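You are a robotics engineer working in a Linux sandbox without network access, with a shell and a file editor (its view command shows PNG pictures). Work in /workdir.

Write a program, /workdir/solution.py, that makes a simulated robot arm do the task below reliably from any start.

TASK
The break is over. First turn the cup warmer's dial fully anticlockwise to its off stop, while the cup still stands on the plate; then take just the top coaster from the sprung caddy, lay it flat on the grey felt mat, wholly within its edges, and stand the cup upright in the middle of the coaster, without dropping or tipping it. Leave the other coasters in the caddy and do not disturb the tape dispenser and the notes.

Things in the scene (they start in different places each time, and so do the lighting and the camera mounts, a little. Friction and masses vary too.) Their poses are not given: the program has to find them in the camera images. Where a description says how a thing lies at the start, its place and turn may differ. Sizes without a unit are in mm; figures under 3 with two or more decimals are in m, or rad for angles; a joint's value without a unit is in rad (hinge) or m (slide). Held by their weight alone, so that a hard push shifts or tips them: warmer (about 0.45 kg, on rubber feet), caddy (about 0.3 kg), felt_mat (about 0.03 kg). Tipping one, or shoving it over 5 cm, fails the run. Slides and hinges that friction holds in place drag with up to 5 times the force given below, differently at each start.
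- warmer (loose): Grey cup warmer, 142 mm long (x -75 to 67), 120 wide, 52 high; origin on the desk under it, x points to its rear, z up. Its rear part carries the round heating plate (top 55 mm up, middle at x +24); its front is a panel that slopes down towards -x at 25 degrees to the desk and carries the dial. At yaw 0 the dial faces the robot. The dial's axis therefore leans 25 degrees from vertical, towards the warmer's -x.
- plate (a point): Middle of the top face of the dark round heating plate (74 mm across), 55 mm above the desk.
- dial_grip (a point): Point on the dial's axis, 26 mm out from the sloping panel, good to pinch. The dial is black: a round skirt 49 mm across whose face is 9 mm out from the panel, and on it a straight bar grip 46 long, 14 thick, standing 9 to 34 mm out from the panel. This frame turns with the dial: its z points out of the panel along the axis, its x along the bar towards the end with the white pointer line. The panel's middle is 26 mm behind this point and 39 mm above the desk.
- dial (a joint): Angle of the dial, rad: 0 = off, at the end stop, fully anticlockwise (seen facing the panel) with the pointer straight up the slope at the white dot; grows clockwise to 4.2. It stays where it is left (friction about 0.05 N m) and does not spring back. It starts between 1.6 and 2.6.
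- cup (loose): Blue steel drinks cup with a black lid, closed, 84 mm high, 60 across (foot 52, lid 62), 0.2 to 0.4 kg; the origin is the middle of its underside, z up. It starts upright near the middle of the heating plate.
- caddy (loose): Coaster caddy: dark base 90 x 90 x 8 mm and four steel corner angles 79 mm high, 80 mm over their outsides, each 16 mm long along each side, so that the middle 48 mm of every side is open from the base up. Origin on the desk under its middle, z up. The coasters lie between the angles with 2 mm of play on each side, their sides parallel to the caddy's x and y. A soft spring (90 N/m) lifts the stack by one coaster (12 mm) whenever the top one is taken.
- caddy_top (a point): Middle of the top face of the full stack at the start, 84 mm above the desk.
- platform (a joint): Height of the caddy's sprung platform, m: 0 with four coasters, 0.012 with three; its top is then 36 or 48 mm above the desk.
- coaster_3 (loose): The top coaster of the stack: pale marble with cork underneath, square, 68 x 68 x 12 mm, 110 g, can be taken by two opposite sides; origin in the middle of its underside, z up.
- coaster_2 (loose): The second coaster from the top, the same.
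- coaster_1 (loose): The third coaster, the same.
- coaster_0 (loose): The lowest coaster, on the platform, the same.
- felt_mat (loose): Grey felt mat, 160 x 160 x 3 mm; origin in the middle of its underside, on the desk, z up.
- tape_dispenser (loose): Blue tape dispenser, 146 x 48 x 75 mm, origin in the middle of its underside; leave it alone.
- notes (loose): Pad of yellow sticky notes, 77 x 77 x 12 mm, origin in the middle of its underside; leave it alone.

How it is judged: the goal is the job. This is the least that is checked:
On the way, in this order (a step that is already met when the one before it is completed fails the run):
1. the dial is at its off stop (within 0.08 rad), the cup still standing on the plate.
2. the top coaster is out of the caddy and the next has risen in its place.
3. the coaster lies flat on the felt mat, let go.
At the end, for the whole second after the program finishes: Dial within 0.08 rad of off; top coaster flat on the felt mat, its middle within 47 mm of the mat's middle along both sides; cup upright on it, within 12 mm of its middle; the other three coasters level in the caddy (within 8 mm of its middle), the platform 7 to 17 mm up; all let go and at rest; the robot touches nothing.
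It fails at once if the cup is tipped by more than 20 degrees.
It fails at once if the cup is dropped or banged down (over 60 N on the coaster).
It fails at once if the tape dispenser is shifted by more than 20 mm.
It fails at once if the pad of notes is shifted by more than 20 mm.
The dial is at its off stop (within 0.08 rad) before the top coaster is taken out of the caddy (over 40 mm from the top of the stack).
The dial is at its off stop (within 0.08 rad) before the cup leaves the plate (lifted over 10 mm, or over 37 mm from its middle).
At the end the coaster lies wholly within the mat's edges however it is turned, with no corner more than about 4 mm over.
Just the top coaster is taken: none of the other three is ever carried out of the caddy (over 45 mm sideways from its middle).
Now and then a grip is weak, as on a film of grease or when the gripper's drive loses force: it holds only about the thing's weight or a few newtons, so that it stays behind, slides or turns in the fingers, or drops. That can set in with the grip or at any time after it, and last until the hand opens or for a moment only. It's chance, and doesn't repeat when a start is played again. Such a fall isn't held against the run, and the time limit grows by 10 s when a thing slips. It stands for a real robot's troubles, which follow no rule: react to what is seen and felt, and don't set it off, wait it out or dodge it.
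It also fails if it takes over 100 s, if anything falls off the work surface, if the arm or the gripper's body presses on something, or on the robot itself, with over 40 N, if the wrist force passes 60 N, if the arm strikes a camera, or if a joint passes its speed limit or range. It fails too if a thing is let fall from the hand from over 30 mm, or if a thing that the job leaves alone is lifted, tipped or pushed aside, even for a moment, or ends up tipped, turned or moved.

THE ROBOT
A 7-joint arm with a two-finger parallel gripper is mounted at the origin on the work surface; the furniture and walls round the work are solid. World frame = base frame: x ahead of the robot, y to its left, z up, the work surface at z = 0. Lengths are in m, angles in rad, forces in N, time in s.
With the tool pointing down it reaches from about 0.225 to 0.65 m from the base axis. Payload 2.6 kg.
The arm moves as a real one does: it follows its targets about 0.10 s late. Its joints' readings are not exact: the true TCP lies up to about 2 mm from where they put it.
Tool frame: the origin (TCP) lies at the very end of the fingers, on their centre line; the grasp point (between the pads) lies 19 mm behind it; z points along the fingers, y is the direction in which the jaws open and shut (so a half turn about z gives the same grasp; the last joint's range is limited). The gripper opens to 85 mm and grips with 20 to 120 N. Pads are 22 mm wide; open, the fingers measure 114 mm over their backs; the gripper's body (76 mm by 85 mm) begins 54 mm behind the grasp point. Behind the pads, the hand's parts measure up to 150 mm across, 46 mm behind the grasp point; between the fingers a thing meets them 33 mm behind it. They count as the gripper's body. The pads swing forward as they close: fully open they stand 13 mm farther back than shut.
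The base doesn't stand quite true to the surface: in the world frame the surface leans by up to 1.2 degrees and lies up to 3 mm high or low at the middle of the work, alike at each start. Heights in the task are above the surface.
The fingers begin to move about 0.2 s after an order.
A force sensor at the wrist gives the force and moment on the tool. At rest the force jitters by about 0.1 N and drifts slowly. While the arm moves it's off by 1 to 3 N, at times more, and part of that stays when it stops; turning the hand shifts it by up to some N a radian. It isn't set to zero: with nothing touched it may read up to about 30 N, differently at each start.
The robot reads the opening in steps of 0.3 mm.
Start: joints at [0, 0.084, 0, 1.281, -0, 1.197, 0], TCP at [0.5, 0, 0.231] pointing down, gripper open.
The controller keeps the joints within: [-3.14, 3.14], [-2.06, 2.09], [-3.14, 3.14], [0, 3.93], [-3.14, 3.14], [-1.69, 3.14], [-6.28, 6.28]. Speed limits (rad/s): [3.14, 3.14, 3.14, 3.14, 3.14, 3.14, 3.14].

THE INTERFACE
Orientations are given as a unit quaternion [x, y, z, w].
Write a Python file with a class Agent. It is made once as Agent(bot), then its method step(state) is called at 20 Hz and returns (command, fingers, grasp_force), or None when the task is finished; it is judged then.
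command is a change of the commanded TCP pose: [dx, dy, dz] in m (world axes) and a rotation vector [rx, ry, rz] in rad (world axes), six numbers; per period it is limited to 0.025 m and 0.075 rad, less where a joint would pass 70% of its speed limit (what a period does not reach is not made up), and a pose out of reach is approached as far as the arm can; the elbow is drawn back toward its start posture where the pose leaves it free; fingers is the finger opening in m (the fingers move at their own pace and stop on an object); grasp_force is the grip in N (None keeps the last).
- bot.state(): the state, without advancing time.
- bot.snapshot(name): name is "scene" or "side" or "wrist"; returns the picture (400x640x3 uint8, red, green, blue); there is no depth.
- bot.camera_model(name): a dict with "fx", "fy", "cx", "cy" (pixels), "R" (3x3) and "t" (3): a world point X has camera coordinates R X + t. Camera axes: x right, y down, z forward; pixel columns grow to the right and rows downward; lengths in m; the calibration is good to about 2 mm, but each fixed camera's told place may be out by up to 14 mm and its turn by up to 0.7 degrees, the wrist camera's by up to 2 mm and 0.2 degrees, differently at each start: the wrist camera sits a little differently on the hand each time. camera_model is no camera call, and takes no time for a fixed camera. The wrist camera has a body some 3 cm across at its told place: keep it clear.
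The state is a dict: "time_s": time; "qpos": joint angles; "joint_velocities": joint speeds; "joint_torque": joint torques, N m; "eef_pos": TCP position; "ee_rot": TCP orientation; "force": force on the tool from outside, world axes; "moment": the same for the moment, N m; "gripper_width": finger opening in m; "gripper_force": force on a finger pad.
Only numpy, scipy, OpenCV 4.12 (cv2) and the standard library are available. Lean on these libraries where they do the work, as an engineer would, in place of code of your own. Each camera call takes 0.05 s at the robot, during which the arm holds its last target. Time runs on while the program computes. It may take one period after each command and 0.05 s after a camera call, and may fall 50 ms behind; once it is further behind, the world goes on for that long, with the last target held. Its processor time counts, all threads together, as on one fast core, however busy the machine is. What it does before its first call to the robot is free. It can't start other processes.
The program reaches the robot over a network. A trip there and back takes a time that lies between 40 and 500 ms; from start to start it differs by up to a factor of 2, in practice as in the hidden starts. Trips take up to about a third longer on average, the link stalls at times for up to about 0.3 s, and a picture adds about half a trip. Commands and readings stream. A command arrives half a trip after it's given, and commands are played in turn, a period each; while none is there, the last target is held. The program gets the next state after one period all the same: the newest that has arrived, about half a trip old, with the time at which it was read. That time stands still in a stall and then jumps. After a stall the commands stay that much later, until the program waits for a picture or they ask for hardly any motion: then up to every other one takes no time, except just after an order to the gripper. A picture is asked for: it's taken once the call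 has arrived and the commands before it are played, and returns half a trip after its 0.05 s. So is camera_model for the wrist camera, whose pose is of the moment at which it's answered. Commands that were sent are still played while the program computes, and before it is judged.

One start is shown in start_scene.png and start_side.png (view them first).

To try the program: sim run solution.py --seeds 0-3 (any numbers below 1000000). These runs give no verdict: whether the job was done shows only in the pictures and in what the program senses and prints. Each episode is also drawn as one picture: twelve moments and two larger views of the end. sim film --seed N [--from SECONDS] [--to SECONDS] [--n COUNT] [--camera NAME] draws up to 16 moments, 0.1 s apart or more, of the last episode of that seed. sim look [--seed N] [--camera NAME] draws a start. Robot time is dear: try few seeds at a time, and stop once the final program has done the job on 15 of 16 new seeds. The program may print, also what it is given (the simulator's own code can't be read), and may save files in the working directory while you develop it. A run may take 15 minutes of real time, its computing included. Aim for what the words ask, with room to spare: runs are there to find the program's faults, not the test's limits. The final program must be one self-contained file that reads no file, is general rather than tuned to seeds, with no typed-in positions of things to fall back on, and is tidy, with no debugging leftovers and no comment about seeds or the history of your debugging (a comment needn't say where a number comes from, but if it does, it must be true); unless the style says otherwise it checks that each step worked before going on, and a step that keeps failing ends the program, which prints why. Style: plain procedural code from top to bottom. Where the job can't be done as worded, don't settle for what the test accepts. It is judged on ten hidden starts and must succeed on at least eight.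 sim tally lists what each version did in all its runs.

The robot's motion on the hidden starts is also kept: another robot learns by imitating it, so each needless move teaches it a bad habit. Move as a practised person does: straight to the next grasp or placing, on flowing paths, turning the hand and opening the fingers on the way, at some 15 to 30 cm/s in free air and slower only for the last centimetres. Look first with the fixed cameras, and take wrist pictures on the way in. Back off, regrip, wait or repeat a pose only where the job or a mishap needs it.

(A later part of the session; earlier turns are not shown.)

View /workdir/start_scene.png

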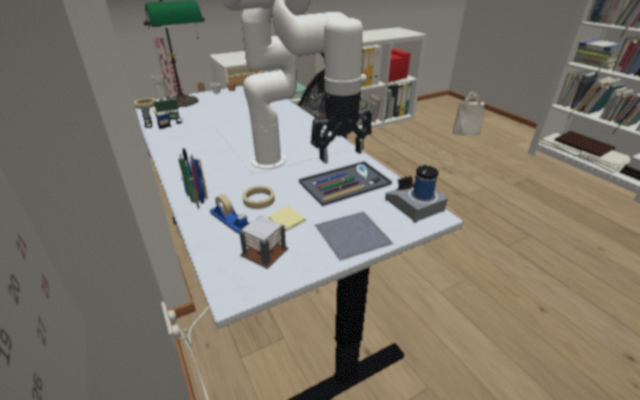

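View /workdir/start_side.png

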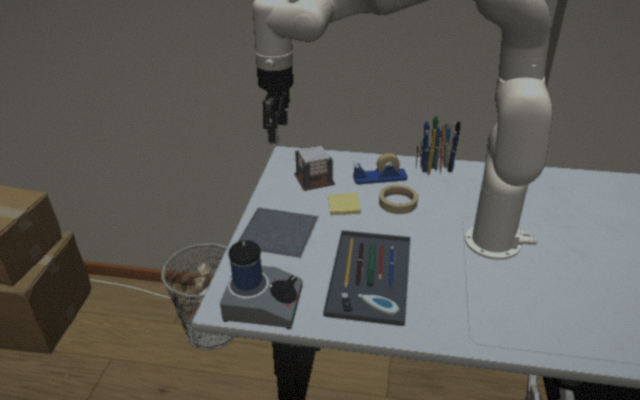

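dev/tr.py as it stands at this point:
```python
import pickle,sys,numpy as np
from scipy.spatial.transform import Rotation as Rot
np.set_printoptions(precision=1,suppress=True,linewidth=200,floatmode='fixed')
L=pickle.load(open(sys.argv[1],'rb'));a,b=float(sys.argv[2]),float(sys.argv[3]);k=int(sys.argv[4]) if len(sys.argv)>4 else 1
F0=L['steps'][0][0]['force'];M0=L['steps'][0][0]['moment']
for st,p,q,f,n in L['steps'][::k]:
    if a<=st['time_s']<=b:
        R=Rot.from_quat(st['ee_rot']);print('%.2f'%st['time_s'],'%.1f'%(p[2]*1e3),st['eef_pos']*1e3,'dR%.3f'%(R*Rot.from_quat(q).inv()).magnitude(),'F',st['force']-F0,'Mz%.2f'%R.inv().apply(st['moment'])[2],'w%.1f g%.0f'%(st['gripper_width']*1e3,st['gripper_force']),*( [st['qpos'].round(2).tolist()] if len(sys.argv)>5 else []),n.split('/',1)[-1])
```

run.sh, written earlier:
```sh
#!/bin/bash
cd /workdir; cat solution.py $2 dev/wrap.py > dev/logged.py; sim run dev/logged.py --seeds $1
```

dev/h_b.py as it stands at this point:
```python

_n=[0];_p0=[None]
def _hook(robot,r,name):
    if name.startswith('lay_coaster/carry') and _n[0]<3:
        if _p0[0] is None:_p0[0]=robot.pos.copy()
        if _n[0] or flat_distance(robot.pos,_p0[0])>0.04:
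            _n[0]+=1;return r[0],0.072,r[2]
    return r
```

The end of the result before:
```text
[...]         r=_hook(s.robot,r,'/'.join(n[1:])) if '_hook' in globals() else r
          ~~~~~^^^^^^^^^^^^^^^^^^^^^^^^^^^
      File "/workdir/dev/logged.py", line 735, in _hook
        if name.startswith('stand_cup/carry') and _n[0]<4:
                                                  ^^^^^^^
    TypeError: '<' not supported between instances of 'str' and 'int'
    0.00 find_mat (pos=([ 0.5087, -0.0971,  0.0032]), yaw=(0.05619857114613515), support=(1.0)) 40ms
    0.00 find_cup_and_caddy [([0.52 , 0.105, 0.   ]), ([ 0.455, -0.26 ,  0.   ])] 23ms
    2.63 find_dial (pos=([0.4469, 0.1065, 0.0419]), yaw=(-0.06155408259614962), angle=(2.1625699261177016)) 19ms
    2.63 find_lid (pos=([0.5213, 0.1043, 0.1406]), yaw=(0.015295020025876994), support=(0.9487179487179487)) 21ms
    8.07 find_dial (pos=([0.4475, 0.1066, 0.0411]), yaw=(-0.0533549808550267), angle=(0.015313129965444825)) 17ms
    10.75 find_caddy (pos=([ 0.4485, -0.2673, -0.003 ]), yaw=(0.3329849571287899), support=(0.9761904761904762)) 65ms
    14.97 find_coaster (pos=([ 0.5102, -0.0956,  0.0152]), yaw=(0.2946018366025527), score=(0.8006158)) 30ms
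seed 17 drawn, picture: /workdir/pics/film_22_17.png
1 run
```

```bash
cd /workdir; sed -i 's/_n\b/_k/g' dev/h_*.py; python3 -c "
exec(open('solution.py').read()+open('dev/h_b.py').read()+open('dev/wrap.py').read());print(_hook(SimpleNamespace(pos=np.zeros(3)),(0,0,0),'lay_coaster/carry'))" &&
for x in "a 14" "b 15" "c 16" "d 17"; do set -- $x; dev/run.sh $2 dev/h_$1.py | grep -v -e mount_error -e find_dial -e find_mat -e find_cup_; done
```

```text
(0, 0, 0)
seed 14: ran (19.72 s, 0.11 s of it while the program computed)
  peaks (forces smoothed over 0.04 s; joint_speed as a share of its limit): {'wrist_N': 4.11, 'joint_speed': 0.66}
  printed:
    2.91 find_lid (pos=([0.5394, 0.2119, 0.1433]), yaw=(0.07160602010545344), support=(0.948051948051948)) 19ms
    10.17 find_caddy (pos=([ 0.5151, -0.1464, -0.001 ]), yaw=(0.03414422209290842), support=(0.9795918367346939)) 62ms
    The coaster is not where it should be; looking for it.
    13.65 find_coaster None 22ms
    15.43 find_coaster None 21ms
    18.36 find_coaster None 20ms
    Stopped: the fallen coaster is not to be found lying flat
    /workdir/data/r_1799214289506.pkl
seed 14 drawn, picture: /workdir/pics/film_23_14.png
1 run
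seed 15: ran (26.8 s, 0.23 s of it while the program computed)
  peaks (forces smoothed over 0.04 s; joint_speed as a share of its limit): {'wrist_N': 9.11, 'joint_speed': 0.58}
  printed:
    2.63 find_lid (pos=([0.5269, 0.2389, 0.143 ]), yaw=(0.025529003413361725), support=(0.9615384615384616)) 23ms
    10.94 find_caddy (pos=([ 0.5184, -0.1367, -0.0011]), yaw=(0.15877424055900943), support=(0.9878048780487805)) 64ms
    The coaster is not where it should be; looking for it.
    14.72 find_coaster (pos=([ 0.4909, -0.0327,  0.0159]), yaw=(0.17460183660255257), score=(0.827759)) 23ms
    19.09 find_coaster (pos=([0.4616, 0.0687, 0.0159]), yaw=(0.17460183660255257), score=(0.8733263)) 32ms
    25.40 find_lid (pos=([0.4629, 0.066 , 0.0979]), yaw=(0.010156863335080715), support=(0.8947368421052632)) 32ms
    Done: the dial is off and the cup stands on the coaster on the mat.
    /workdir/data/r_1799214313984.pkl
seed 15 drawn, picture: /workdir/pics/film_24_15.png
1 run
seed 16: ran (29.9 s, 0.28 s of it while the program computed)
  peaks (forces smoothed over 0.04 s; joint_speed as a share of its limit): {'wrist_N': 8.04, 'joint_speed': 0.42}
  printed:
    2.97 find_lid (pos=([ 0.5002, -0.2845,  0.1355]), yaw=(-0.006847207435430691), support=(0.9736842105263158)) 20ms
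    10.80 find_caddy (pos=([0.5171, 0.2246, 0.003 ]), yaw=(-0.1260724565177315), support=(0.97)) 60ms
    14.91 find_coaster (pos=([0.4834, 0.0378, 0.0156]), yaw=(-0.1253981633974477), score=(0.8669145)) 30ms
    19.87 find_lid (pos=([ 0.5082, -0.2811,  0.0897]), yaw=(0.02699495431083093), support=(0.7162162162162162)) 47ms
    The cup is not in the middle of the coaster; fetching it again.
    22.77 find_lid (pos=([ 0.5091, -0.2875,  0.0905]), yaw=(-0.027940309268480026), support=(0.7432432432432432)) 52ms
    The cup is not in the middle of the coaster; fetching it again.
    25.62 find_lid (pos=([ 0.5093, -0.2883,  0.0907]), yaw=(-0.0397171279039497), support=(0.7297297297297297)) 51ms
    The cup is not in the middle of the coaster; fetching it again.
    28.49 find_lid (pos=([ 0.5091, -0.2884,  0.0902]), yaw=(-0.01758005129088294), support=(0.7297297297297297)) 51ms
    The cup is not in the middle of the coaster; fetching it again.
    Stopped: the cup does not get onto the coaster
    /workdir/data/r_1799214340275.pkl
seed 16 drawn, picture: /workdir/pics/film_25_16.png
1 run
seed 17: ran (21.15 s, 0.11 s of it while the program computed)
  peaks (forces smoothed over 0.04 s; joint_speed as a share of its limit): {'wrist_N': 4.53, 'joint_speed': 0.7}
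  printed:
    2.62 find_lid (pos=([0.5213, 0.1043, 0.1406]), yaw=(0.018922054818624762), support=(0.9743589743589743)) 19ms
    10.78 find_caddy (pos=([ 0.4485, -0.2673, -0.003 ]), yaw=(0.33288969360339626), support=(0.9761904761904762)) 57ms
    14.79 find_coaster (pos=([ 0.5087, -0.0956,  0.0152]), yaw=(0.2946018366025527), score=(0.79554844)) 26ms
    19.78 find_lid None 31ms
    Stopped: the cup is not to be found standing upright
    /workdir/data/r_1799214360036.pkl
seed 17 drawn, picture: /workdir/pics/film_26_17.png
1 run
```

View /workdir/pics/film_23_14.png

View /workdir/pics/film_25_16.png

View /workdir/pics/film_26_17.png

```bash
cd /workdir; python3 dev/tr.py data/r_1799214289506.pkl 11.3 13; echo; python3 dev/tr.py data/r_1799214340275.pkl 17.7 19.5; echo;  python3 dev/tr.py data/r_1799214360036.pkl 18.0 19.6
```

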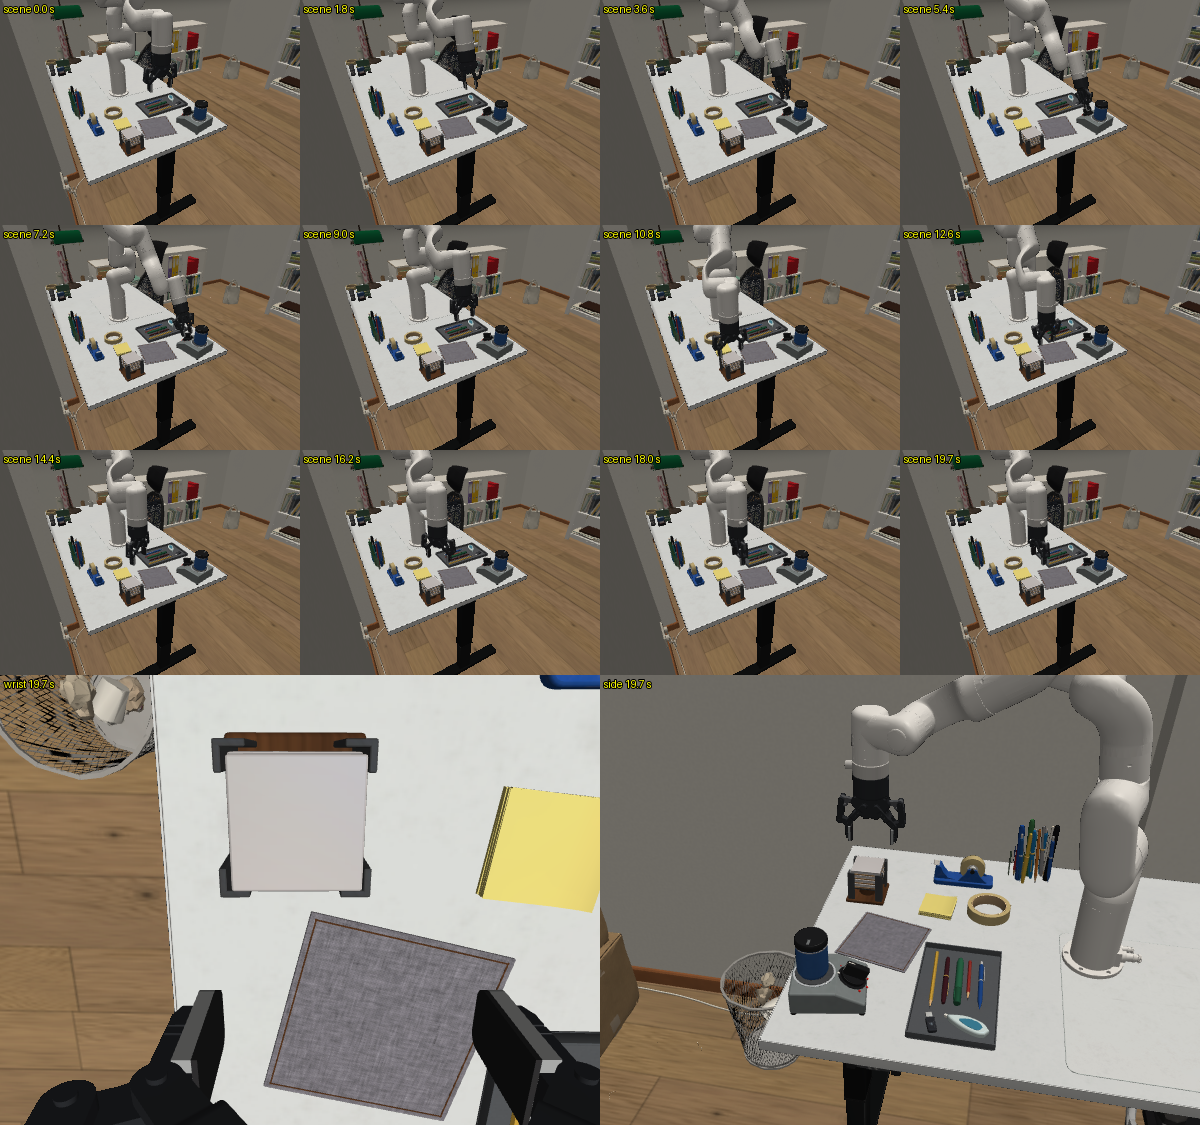

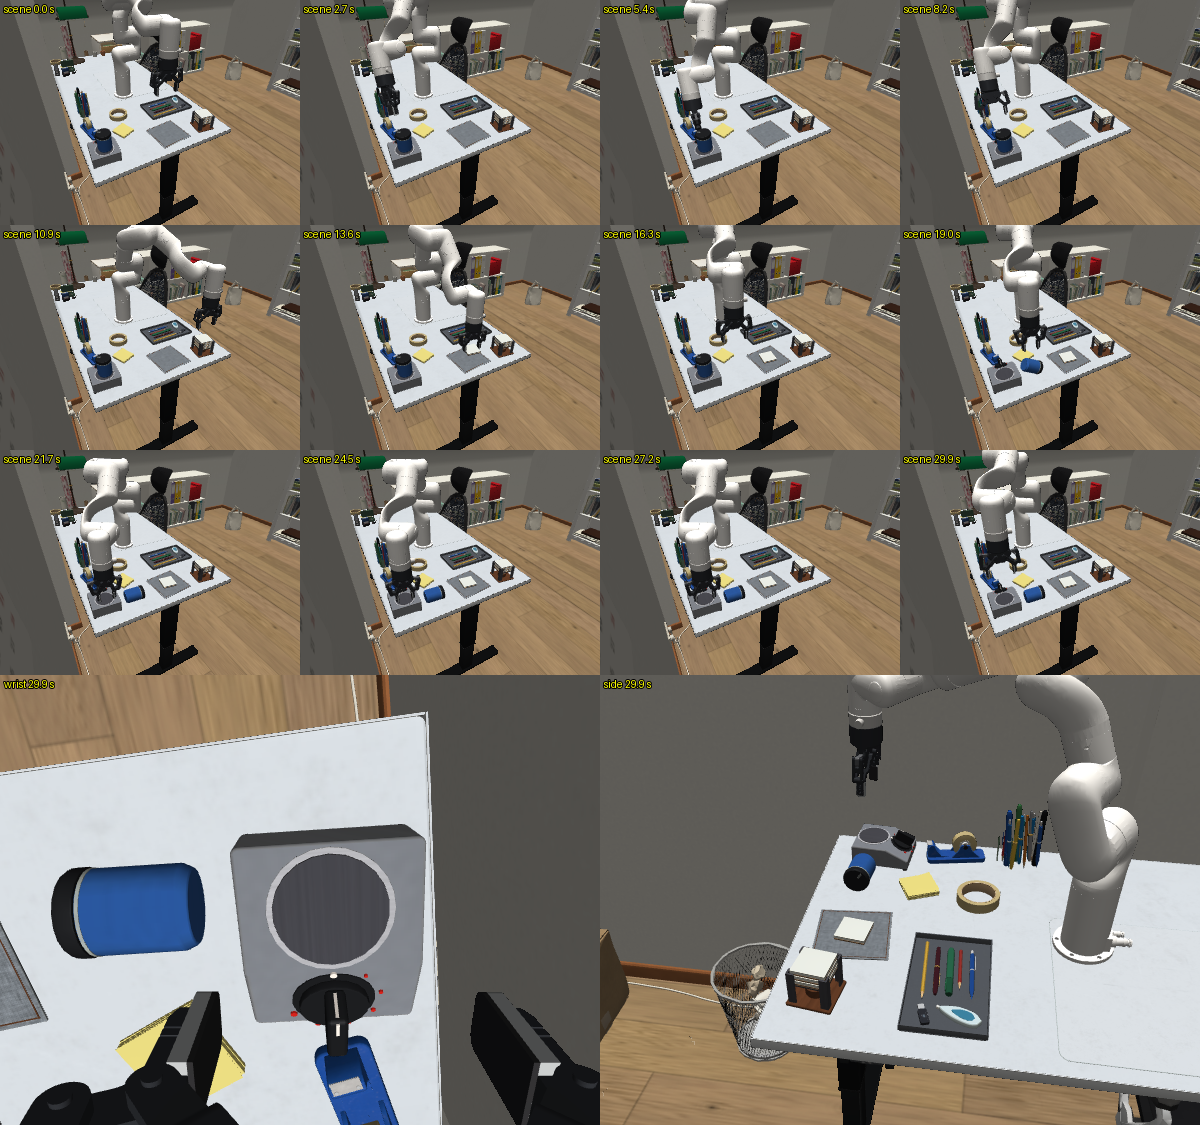

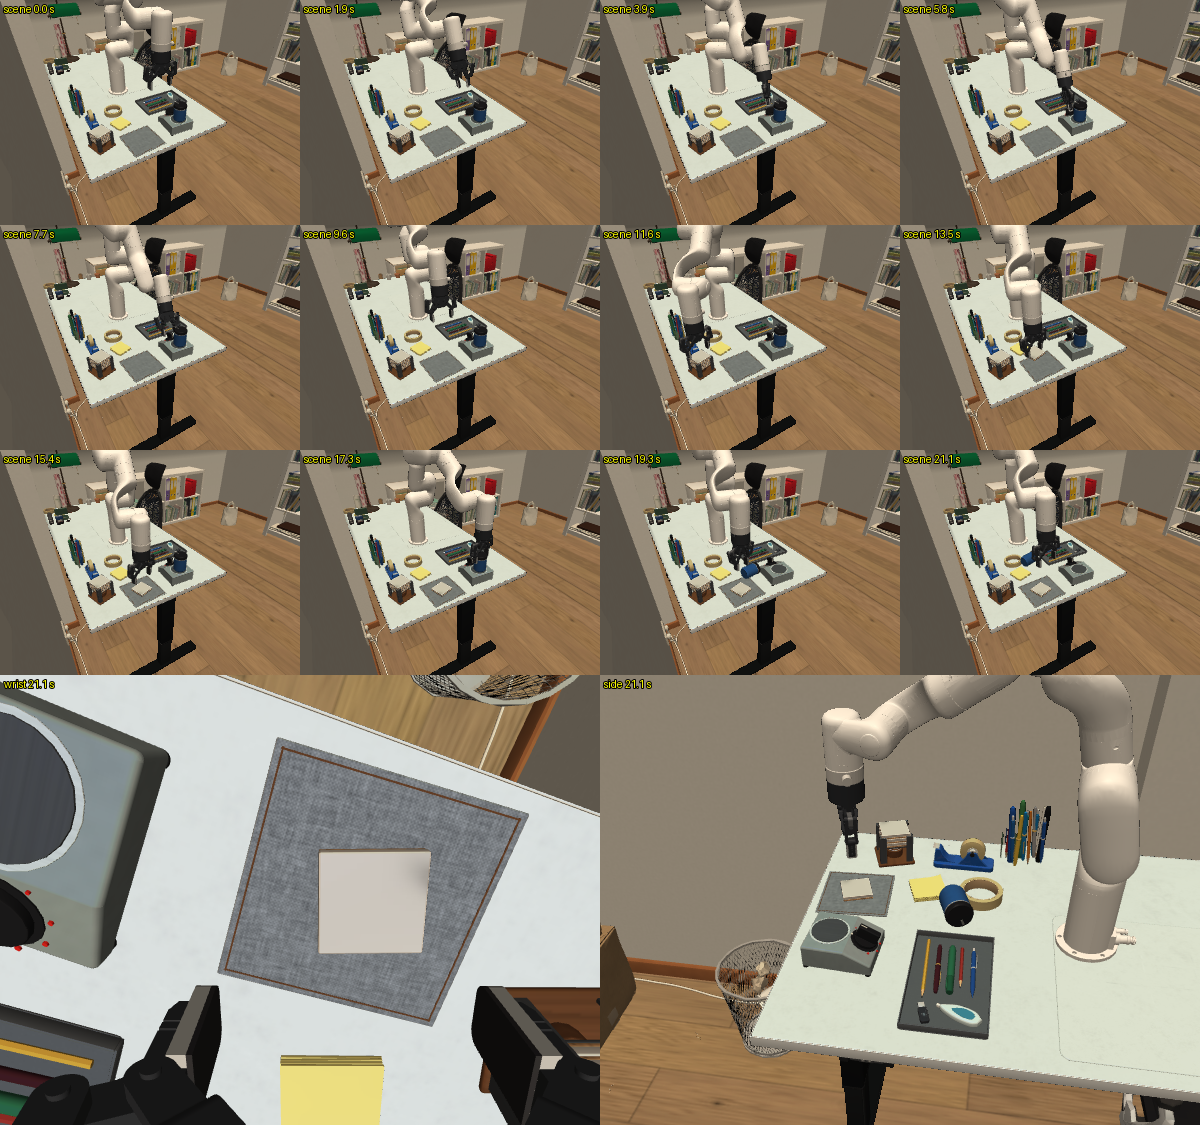

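```text
11.30 67.8 [ 515.0 -146.2   68.0] dR0.000 F [ 0.3 -0.1  0.2] Mz0.07 w85.0 g0 grip/hold
11.36 67.8 [ 515.1 -146.2   67.9] dR0.000 F [0.0 0.0 0.1] Mz0.07 w85.0 g0 grip/hold
11.41 67.8 [ 515.1 -146.2   68.0] dR0.000 F [0.0 0.2 0.0] Mz0.07 w83.5 g0 grip/hold
11.47 67.8 [ 515.2 -146.2   68.0] dR0.001 F [ 0.1  0.1 -0.1] Mz0.06 w76.1 g0 grip/hold
11.51 67.8 [ 515.2 -146.2   68.1] dR0.001 F [-0.1  0.0  0.1] Mz0.07 w70.6 g0 grip/hold
11.56 69.2 [ 515.3 -146.3   68.1] dR0.001 F [-0.0  0.0 -1.0] Mz0.07 w66.6 g34 carry/glide
11.61 72.7 [ 515.3 -146.2   68.1] dR0.001 F [-0.1 -0.0  0.3] Mz0.07 w66.3 g33 carry/glide
11.66 78.4 [ 515.3 -146.2   68.1] dR0.001 F [-0.0 -0.0  0.0] Mz0.07 w66.3 g33 carry/glide
11.71 85.1 [ 515.3 -146.2   68.2] dR0.001 F [-0.1  0.0  0.2] Mz0.06 w66.3 g33 carry/glide
11.76 89.8 [ 515.2 -146.2   68.2] dR0.001 F [ 0.5 -0.2 -0.2] Mz0.07 w66.3 g33 carry/glide
11.81 92.5 [ 515.1 -146.2   69.0] dR0.000 F [ 0.7 -0.1 -0.9] Mz0.07 w66.3 g33 carry/glide
11.86 94.5 [ 514.7 -146.1   71.2] dR0.001 F [ 0.3  0.4 -2.0] Mz0.07 w66.3 g34 carry/glide
11.91 96.2 [ 514.4 -146.0   75.3] dR0.002 F [-0.2  0.6 -1.3] Mz0.07 w67.7 g0 carry/glide
11.96 97.5 [ 514.5 -146.0   81.0] dR0.002 F [ 0.3  0.2 -0.0] Mz0.07 w71.8 g0 carry/glide
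12.00 98.5 [ 515.0 -146.1   85.9] dR0.001 F [-0.2 -0.1  1.2] Mz0.06 w72.0 g0 carry/glide
12.06 99.2 [ 515.5 -146.1   91.3] dR0.002 F [-0.0 -0.4  0.3] Mz0.07 w72.0 g0 carry/glide
12.11 99.6 [ 515.0 -145.0   94.2] dR0.003 F [ 0.2 -1.0  0.2] Mz0.06 w72.0 g0 carry/glide
12.15 99.7 [ 513.9 -142.8   95.9] dR0.003 F [ 0.3 -1.0  0.2] Mz0.07 w72.0 g0 carry/glide
12.21 99.6 [ 511.3 -137.0   97.6] dR0.003 F [ 0.9 -0.8 -0.3] Mz0.07 w72.0 g0 carry/glide
12.26 98.5 [ 508.0 -129.7   98.7] dR0.003 F [ 0.5 -0.0  0.0] Mz0.06 w72.0 g0 carry/glide
12.31 96.3 [ 503.9 -120.3   99.4] dR0.003 F [ 0.8 -0.3  0.3] Mz0.06 w72.0 g0 carry/glide
12.36 92.9 [ 499.1 -109.1   99.9] dR0.003 F [0.4 0.1 0.4] Mz0.06 w70.6 g0 carry/glide
12.40 87.9 [494.9 -99.1 100.1] dR0.002 F [-0.7  0.3 -0.8] Mz0.06 w65.1 g0 carry/glide
12.46 100.1 [488.8 -84.8 100.1] dR0.002 F [ 0.3  0.0 -0.3] Mz0.07 w57.1 g0 carry
12.50 101.5 [484.6 -74.6  99.6] dR0.002 F [ 0.5 -1.1 -0.1] Mz0.07 w56.0 g0 seek_coaster/look_down_on/glide
12.57 104.9 [477.9 -58.5  97.5] dR0.002 F [ 1.3 -0.3  1.1] Mz0.07 w56.0 g0 seek_coaster/look_down_on/glide
12.61 110.4 [473.8 -48.7  95.2] dR0.002 F [-0.5  0.4  1.3] Mz0.06 w56.0 g0 seek_coaster/look_down_on/glide
12.66 117.9 [468.6 -38.0  92.3] dR0.001 F [-0.7  2.0 -2.5] Mz0.07 w56.0 g0 seek_coaster/look_down_on/glide
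12.71 127.1 [464.7 -31.8  94.4] dR0.007 F [-0.8  1.9 -0.7] Mz0.07 w56.0 g0 seek_coaster/look_down_on/glide
12.76 135.8 [464.8 -30.2  99.0] dR0.006 F [0.9 1.3 0.1] Mz0.07 w56.0 g0 seek_coaster/look_down_on/glide
12.81 143.1 [465.3 -30.4 103.3] dR0.004 F [ 0.6  0.0 -0.4] Mz0.07 w56.0 g0 seek_coaster/look_down_on/glide
12.86 149.2 [465.5 -31.2 108.1] dR0.003 F [ 1.3  1.2 -0.9] Mz0.07 w57.4 g0 seek_coaster/look_down_on/glide
12.91 154.1 [465.7 -32.4 114.4] dR0.002 F [-0.4  1.3 -1.0] Mz0.07 w64.3 g0 seek_coaster/look_down_on/glide
12.95 157.3 [466.4 -34.1 120.9] dR0.003 F [-0.6  0.7  0.2] Mz0.06 w70.0 g0 seek_coaster/look_down_on/glide
12.99 159.0 [467.8 -36.7 128.1] dR0.002 F [-0.8  2.2  0.3] Mz0.07 w75.8 g0 seek_coaster/look_down_on/glide

17.71 96.9 [ 500.6 -283.2   96.6] dR0.001 F [0.1 0.0 0.0] Mz-0.05 w85.0 g0 grip/hold
17.75 96.9 [ 500.7 -283.3   96.7] dR0.000 F [ 0.2 -0.0 -0.1] Mz-0.06 w82.7 g0 grip/hold
17.82 96.9 [ 500.7 -283.3   96.8] dR0.000 F [-0.1 -0.1  0.1] Mz-0.06 w74.0 g0 grip/hold
17.87 96.9 [ 500.8 -283.4   96.8] dR0.000 F [ 0.4 -3.1  2.7] Mz-0.07 w66.9 g1 grip/hold
17.91 98.3 [ 500.8 -283.6   97.1] dR0.001 F [-2.0  1.6 12.4] Mz-0.10 w61.4 g27 carry/glide
17.97 102.0 [ 501.0 -283.6   97.4] dR0.001 F [ 0.2 -0.6  1.6] Mz-0.06 w61.1 g27 carry/glide
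18.01 107.8 [ 501.0 -283.6   97.4] dR0.001 F [-0.0 -0.3  1.2] Mz-0.06 w61.1 g27 carry/glide
18.07 114.5 [ 501.0 -283.6   97.4] dR0.001 F [ 0.1 -0.4  1.1] Mz-0.06 w61.1 g27 carry/glide
18.12 119.2 [ 500.8 -283.5   97.6] dR0.000 F [ 0.3 -0.4 -3.0] Mz-0.06 w61.1 g28 carry/glide
18.17 121.8 [ 500.1 -283.0   98.3] dR0.002 F [ 0.3 -0.4 -4.1] Mz-0.06 w61.1 g28 carry/glide
18.22 123.2 [ 499.6 -282.7  101.0] dR0.005 F [ 0.4 -0.3 -5.1] Mz-0.06 w61.1 g28 carry/glide
18.26 124.4 [ 499.5 -282.6  105.0] dR0.006 F [ 0.8 -0.2 -1.7] Mz-0.06 w64.6 g0 carry/glide
18.31 125.5 [ 500.0 -282.9  111.5] dR0.003 F [0.2 0.0 0.4] Mz-0.06 w66.9 g0 carry/glide
18.36 126.5 [ 500.7 -283.2  117.2] dR0.001 F [0.3 0.4 0.8] Mz-0.06 w66.9 g0 carry/glide
18.41 127.3 [ 501.0 -283.1  121.1] dR0.001 F [ 0.8 -0.7  1.4] Mz-0.06 w66.9 g0 carry/glide
18.47 128.0 [ 500.9 -281.4  123.6] dR0.002 F [ 0.2 -1.4  0.3] Mz-0.06 w66.9 g0 carry/glide
18.51 128.5 [ 500.6 -278.4  124.7] dR0.003 F [-0.6 -1.5  0.2] Mz-0.06 w66.9 g0 carry/glide
18.56 128.9 [ 500.0 -273.0  125.8] dR0.003 F [ 0.4 -1.9  0.2] Mz-0.07 w66.9 g0 carry/glide
18.61 129.2 [ 499.4 -264.9  126.6] dR0.004 F [ 1.5 -2.8  1.1] Mz-0.06 w66.9 g0 carry/glide
18.67 129.5 [ 498.7 -252.6  127.5] dR0.004 F [ 0.3 -1.1  1.1] Mz-0.06 w66.9 g0 carry/glide
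18.72 129.6 [ 498.2 -240.0  128.1] dR0.003 F [-0.9 -1.0  0.9] Mz-0.06 w66.9 g1 carry/glide
18.76 129.7 [ 498.0 -229.4  129.0] dR0.004 F [-1.6 -1.8  0.4] Mz-0.07 w63.4 g0 carry/glide
18.81 131.0 [ 497.5 -215.9  129.7] dR0.004 F [-0.7 -1.4  2.4] Mz-0.06 w56.5 g0 look_down_on/glide
18.87 134.2 [ 496.5 -199.8  129.8] dR0.002 F [-0.6 -0.6  0.5] Mz-0.07 w50.2 g0 look_down_on/glide
18.87 139.3 [ 496.5 -199.8  129.8] dR0.002 F [-0.6 -0.6  0.5] Mz-0.07 w50.2 g0 look_down_on/glide
18.97 145.9 [ 494.9 -172.7  129.8] dR0.000 F [-0.7  0.1 -0.4] Mz-0.06 w49.9 g0 look_down_on/glide
19.01 152.4 [ 494.4 -163.6  130.0] dR0.002 F [-0.1  2.7 -0.8] Mz-0.06 w49.9 g0 look_down_on/glide
19.06 158.0 [ 494.1 -158.2  131.1] dR0.005 F [-0.1  2.1 -1.1] Mz-0.06 w49.9 g0 look_down_on/glide
19.11 162.8 [ 494.0 -157.3  133.7] dR0.006 F [-0.7  0.6 -0.8] Mz-0.06 w49.9 g0 look_down_on/glide
19.17 166.5 [ 493.8 -159.0  139.1] dR0.005 F [ 0.1  0.5 -1.1] Mz-0.06 w54.8 g0 look_down_on/glide
19.22 168.8 [ 494.0 -161.9  145.2] dR0.004 F [-0.2 -0.5 -0.5] Mz-0.06 w62.0 g0 look_down_on/glide
19.27 169.8 [ 494.5 -166.4  151.7] dR0.003 F [-0.1 -0.2 -0.0] Mz-0.05 w68.9 g0 look_down_on/glide
19.31 170.3 [ 495.1 -171.6  156.7] dR0.003 F [-0.2  1.3  0.4] Mz-0.05 w74.6 g0 look_down_on/glide
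19.37 170.5 [ 495.9 -181.2  162.6] dR0.003 F [-0.3  1.4  1.4] Mz-0.06 w82.4 g0 look_down_on/glide
19.41 170.5 [ 496.5 -189.6  166.0] dR0.003 F [ 0.8  1.5 -0.3] Mz-0.06 w85.0 g0 look_down_on/glide
19.46 170.5 [ 497.1 -200.3  168.8] dR0.003 F [-0.4  0.2  0.9] Mz-0.05 w85.0 g0 look_down_on/glide

18.02 134.1 [522.1 104.9 126.4] dR0.001 F [ 0.8  0.3 -1.5] Mz-0.21 w61.1 g28 carry/glide
18.07 134.5 [522.0 103.3 128.7] dR0.002 F [ 0.5  1.2 -1.9] Mz-0.22 w61.1 g28 carry/glide
18.12 134.8 [521.5  99.7 130.2] dR0.003 F [ 0.4  1.4 -1.8] Mz-0.21 w61.1 g28 carry/glide
18.18 134.9 [520.9  92.3 131.6] dR0.003 F [ 0.3  0.3 -1.9] Mz-0.21 w61.1 g28 carry/glide
18.23 134.9 [520.3  83.4 132.5] dR0.004 F [-0.1  0.4 -2.6] Mz-0.21 w61.1 g28 carry/glide
18.27 134.8 [519.7  74.2 133.2] dR0.004 F [ 0.8  0.8 -2.5] Mz-0.21 w61.1 g28 carry/glide
18.31 134.5 [519.0  63.8 133.7] dR0.004 F [ 0.1  0.1 -2.0] Mz-0.22 w61.1 g28 carry/glide
18.37 133.7 [518.0  48.2 134.2] dR0.003 F [ 0.4  0.4 -3.0] Mz-0.21 w61.1 g28 carry/glide
18.43 132.6 [517.0  32.3 134.5] dR0.002 F [-0.3 -0.3 -1.2] Mz-0.22 w61.1 g28 carry/glide
18.47 130.8 [516.3  21.1 134.7] dR0.001 F [ 0.9  0.2 -2.5] Mz-0.21 w61.1 g28 carry/glide
18.52 128.5 [515.3   5.4 134.7] dR0.001 F [-0.3  0.5 -1.9] Mz-0.21 w61.1 g28 carry/glide
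18.57 125.6 [514.5  -5.7 134.6] dR0.001 F [ 0.4  0.4 -1.8] Mz-0.21 w61.1 g28 carry/glide
18.61 121.9 [513.8 -16.8 134.4] dR0.001 F [ 0.3 -0.3  0.1] Mz-0.21 w63.7 g0 carry/glide
18.67 117.6 [513.2 -32.3 134.0] dR0.001 F [-0.6 -0.7  1.4] Mz-0.22 w66.9 g0 carry/glide
18.72 113.0 [512.5 -45.5 133.1] dR0.001 F [-1.0 -0.4  0.8] Mz-0.21 w66.9 g0 carry/glide
18.77 108.0 [511.7 -58.2 131.5] dR0.002 F [-1.0 -0.2  1.3] Mz-0.20 w66.9 g0 carry/glide
18.82 103.6 [510.8 -71.4 129.0] dR0.002 F [-0.2  0.0  0.1] Mz-0.21 w62.3 g0 carry/glide
18.86 99.8 [510.4 -77.9 127.2] dR0.003 F [-0.2 -0.3  0.7] Mz-0.21 w57.7 g0 carry/glide
18.92 123.2 [509.8 -87.1 123.2] dR0.003 F [-0.1 -0.9  0.5] Mz-0.21 w50.5 g0 carry
18.98 124.3 [509.2 -93.2 118.3] dR0.003 F [-0.0 -1.3  0.7] Mz-0.22 w49.9 g0 look_down_on/glide
19.02 127.1 [509.1 -95.6 114.4] dR0.004 F [-0.4 -0.6  0.4] Mz-0.21 w49.9 g0 look_down_on/glide
19.07 130.1 [508.9 -96.5 109.6] dR0.003 F [-0.3 -0.5 -0.6] Mz-0.21 w49.9 g0 look_down_on/glide
19.12 132.4 [508.8 -96.4 104.6] dR0.002 F [ 1.2 -0.8 -2.2] Mz-0.20 w49.9 g0 look_down_on/glide
19.18 133.7 [506.6 -95.6 106.2] dR0.008 F [-0.9 -0.1 -4.2] Mz-0.22 w49.9 g0 look_down_on/glide
19.23 134.1 [506.9 -95.4 115.4] dR0.007 F [ 0.2 -0.0  1.2] Mz-0.21 w49.9 g0 look_down_on/glide
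19.27 134.2 [508.6 -95.4 122.0] dR0.001 F [ 0.2 -0.4  2.0] Mz-0.21 w49.9 g0 look_down_on/glide
19.32 134.2 [509.4 -94.6 127.1] dR0.002 F [-0.2 -0.0  1.0] Mz-0.21 w49.9 g0 look_down_on/glide
19.37 134.2 [509.6 -92.3 130.3] dR0.003 F [-0.4 -1.0  0.4] Mz-0.20 w53.7 g0 look_down_on/look/hold
19.42 134.2 [510.0 -88.1 132.7] dR0.003 F [-0.5 -0.9  0.6] Mz-0.21 w60.6 g0 look_down_on/look/hold
19.47 134.2 [510.4 -82.6 134.2] dR0.003 F [-0.6 -0.2  0.5] Mz-0.21 w67.7 g0 look_down_on/look/hold
```

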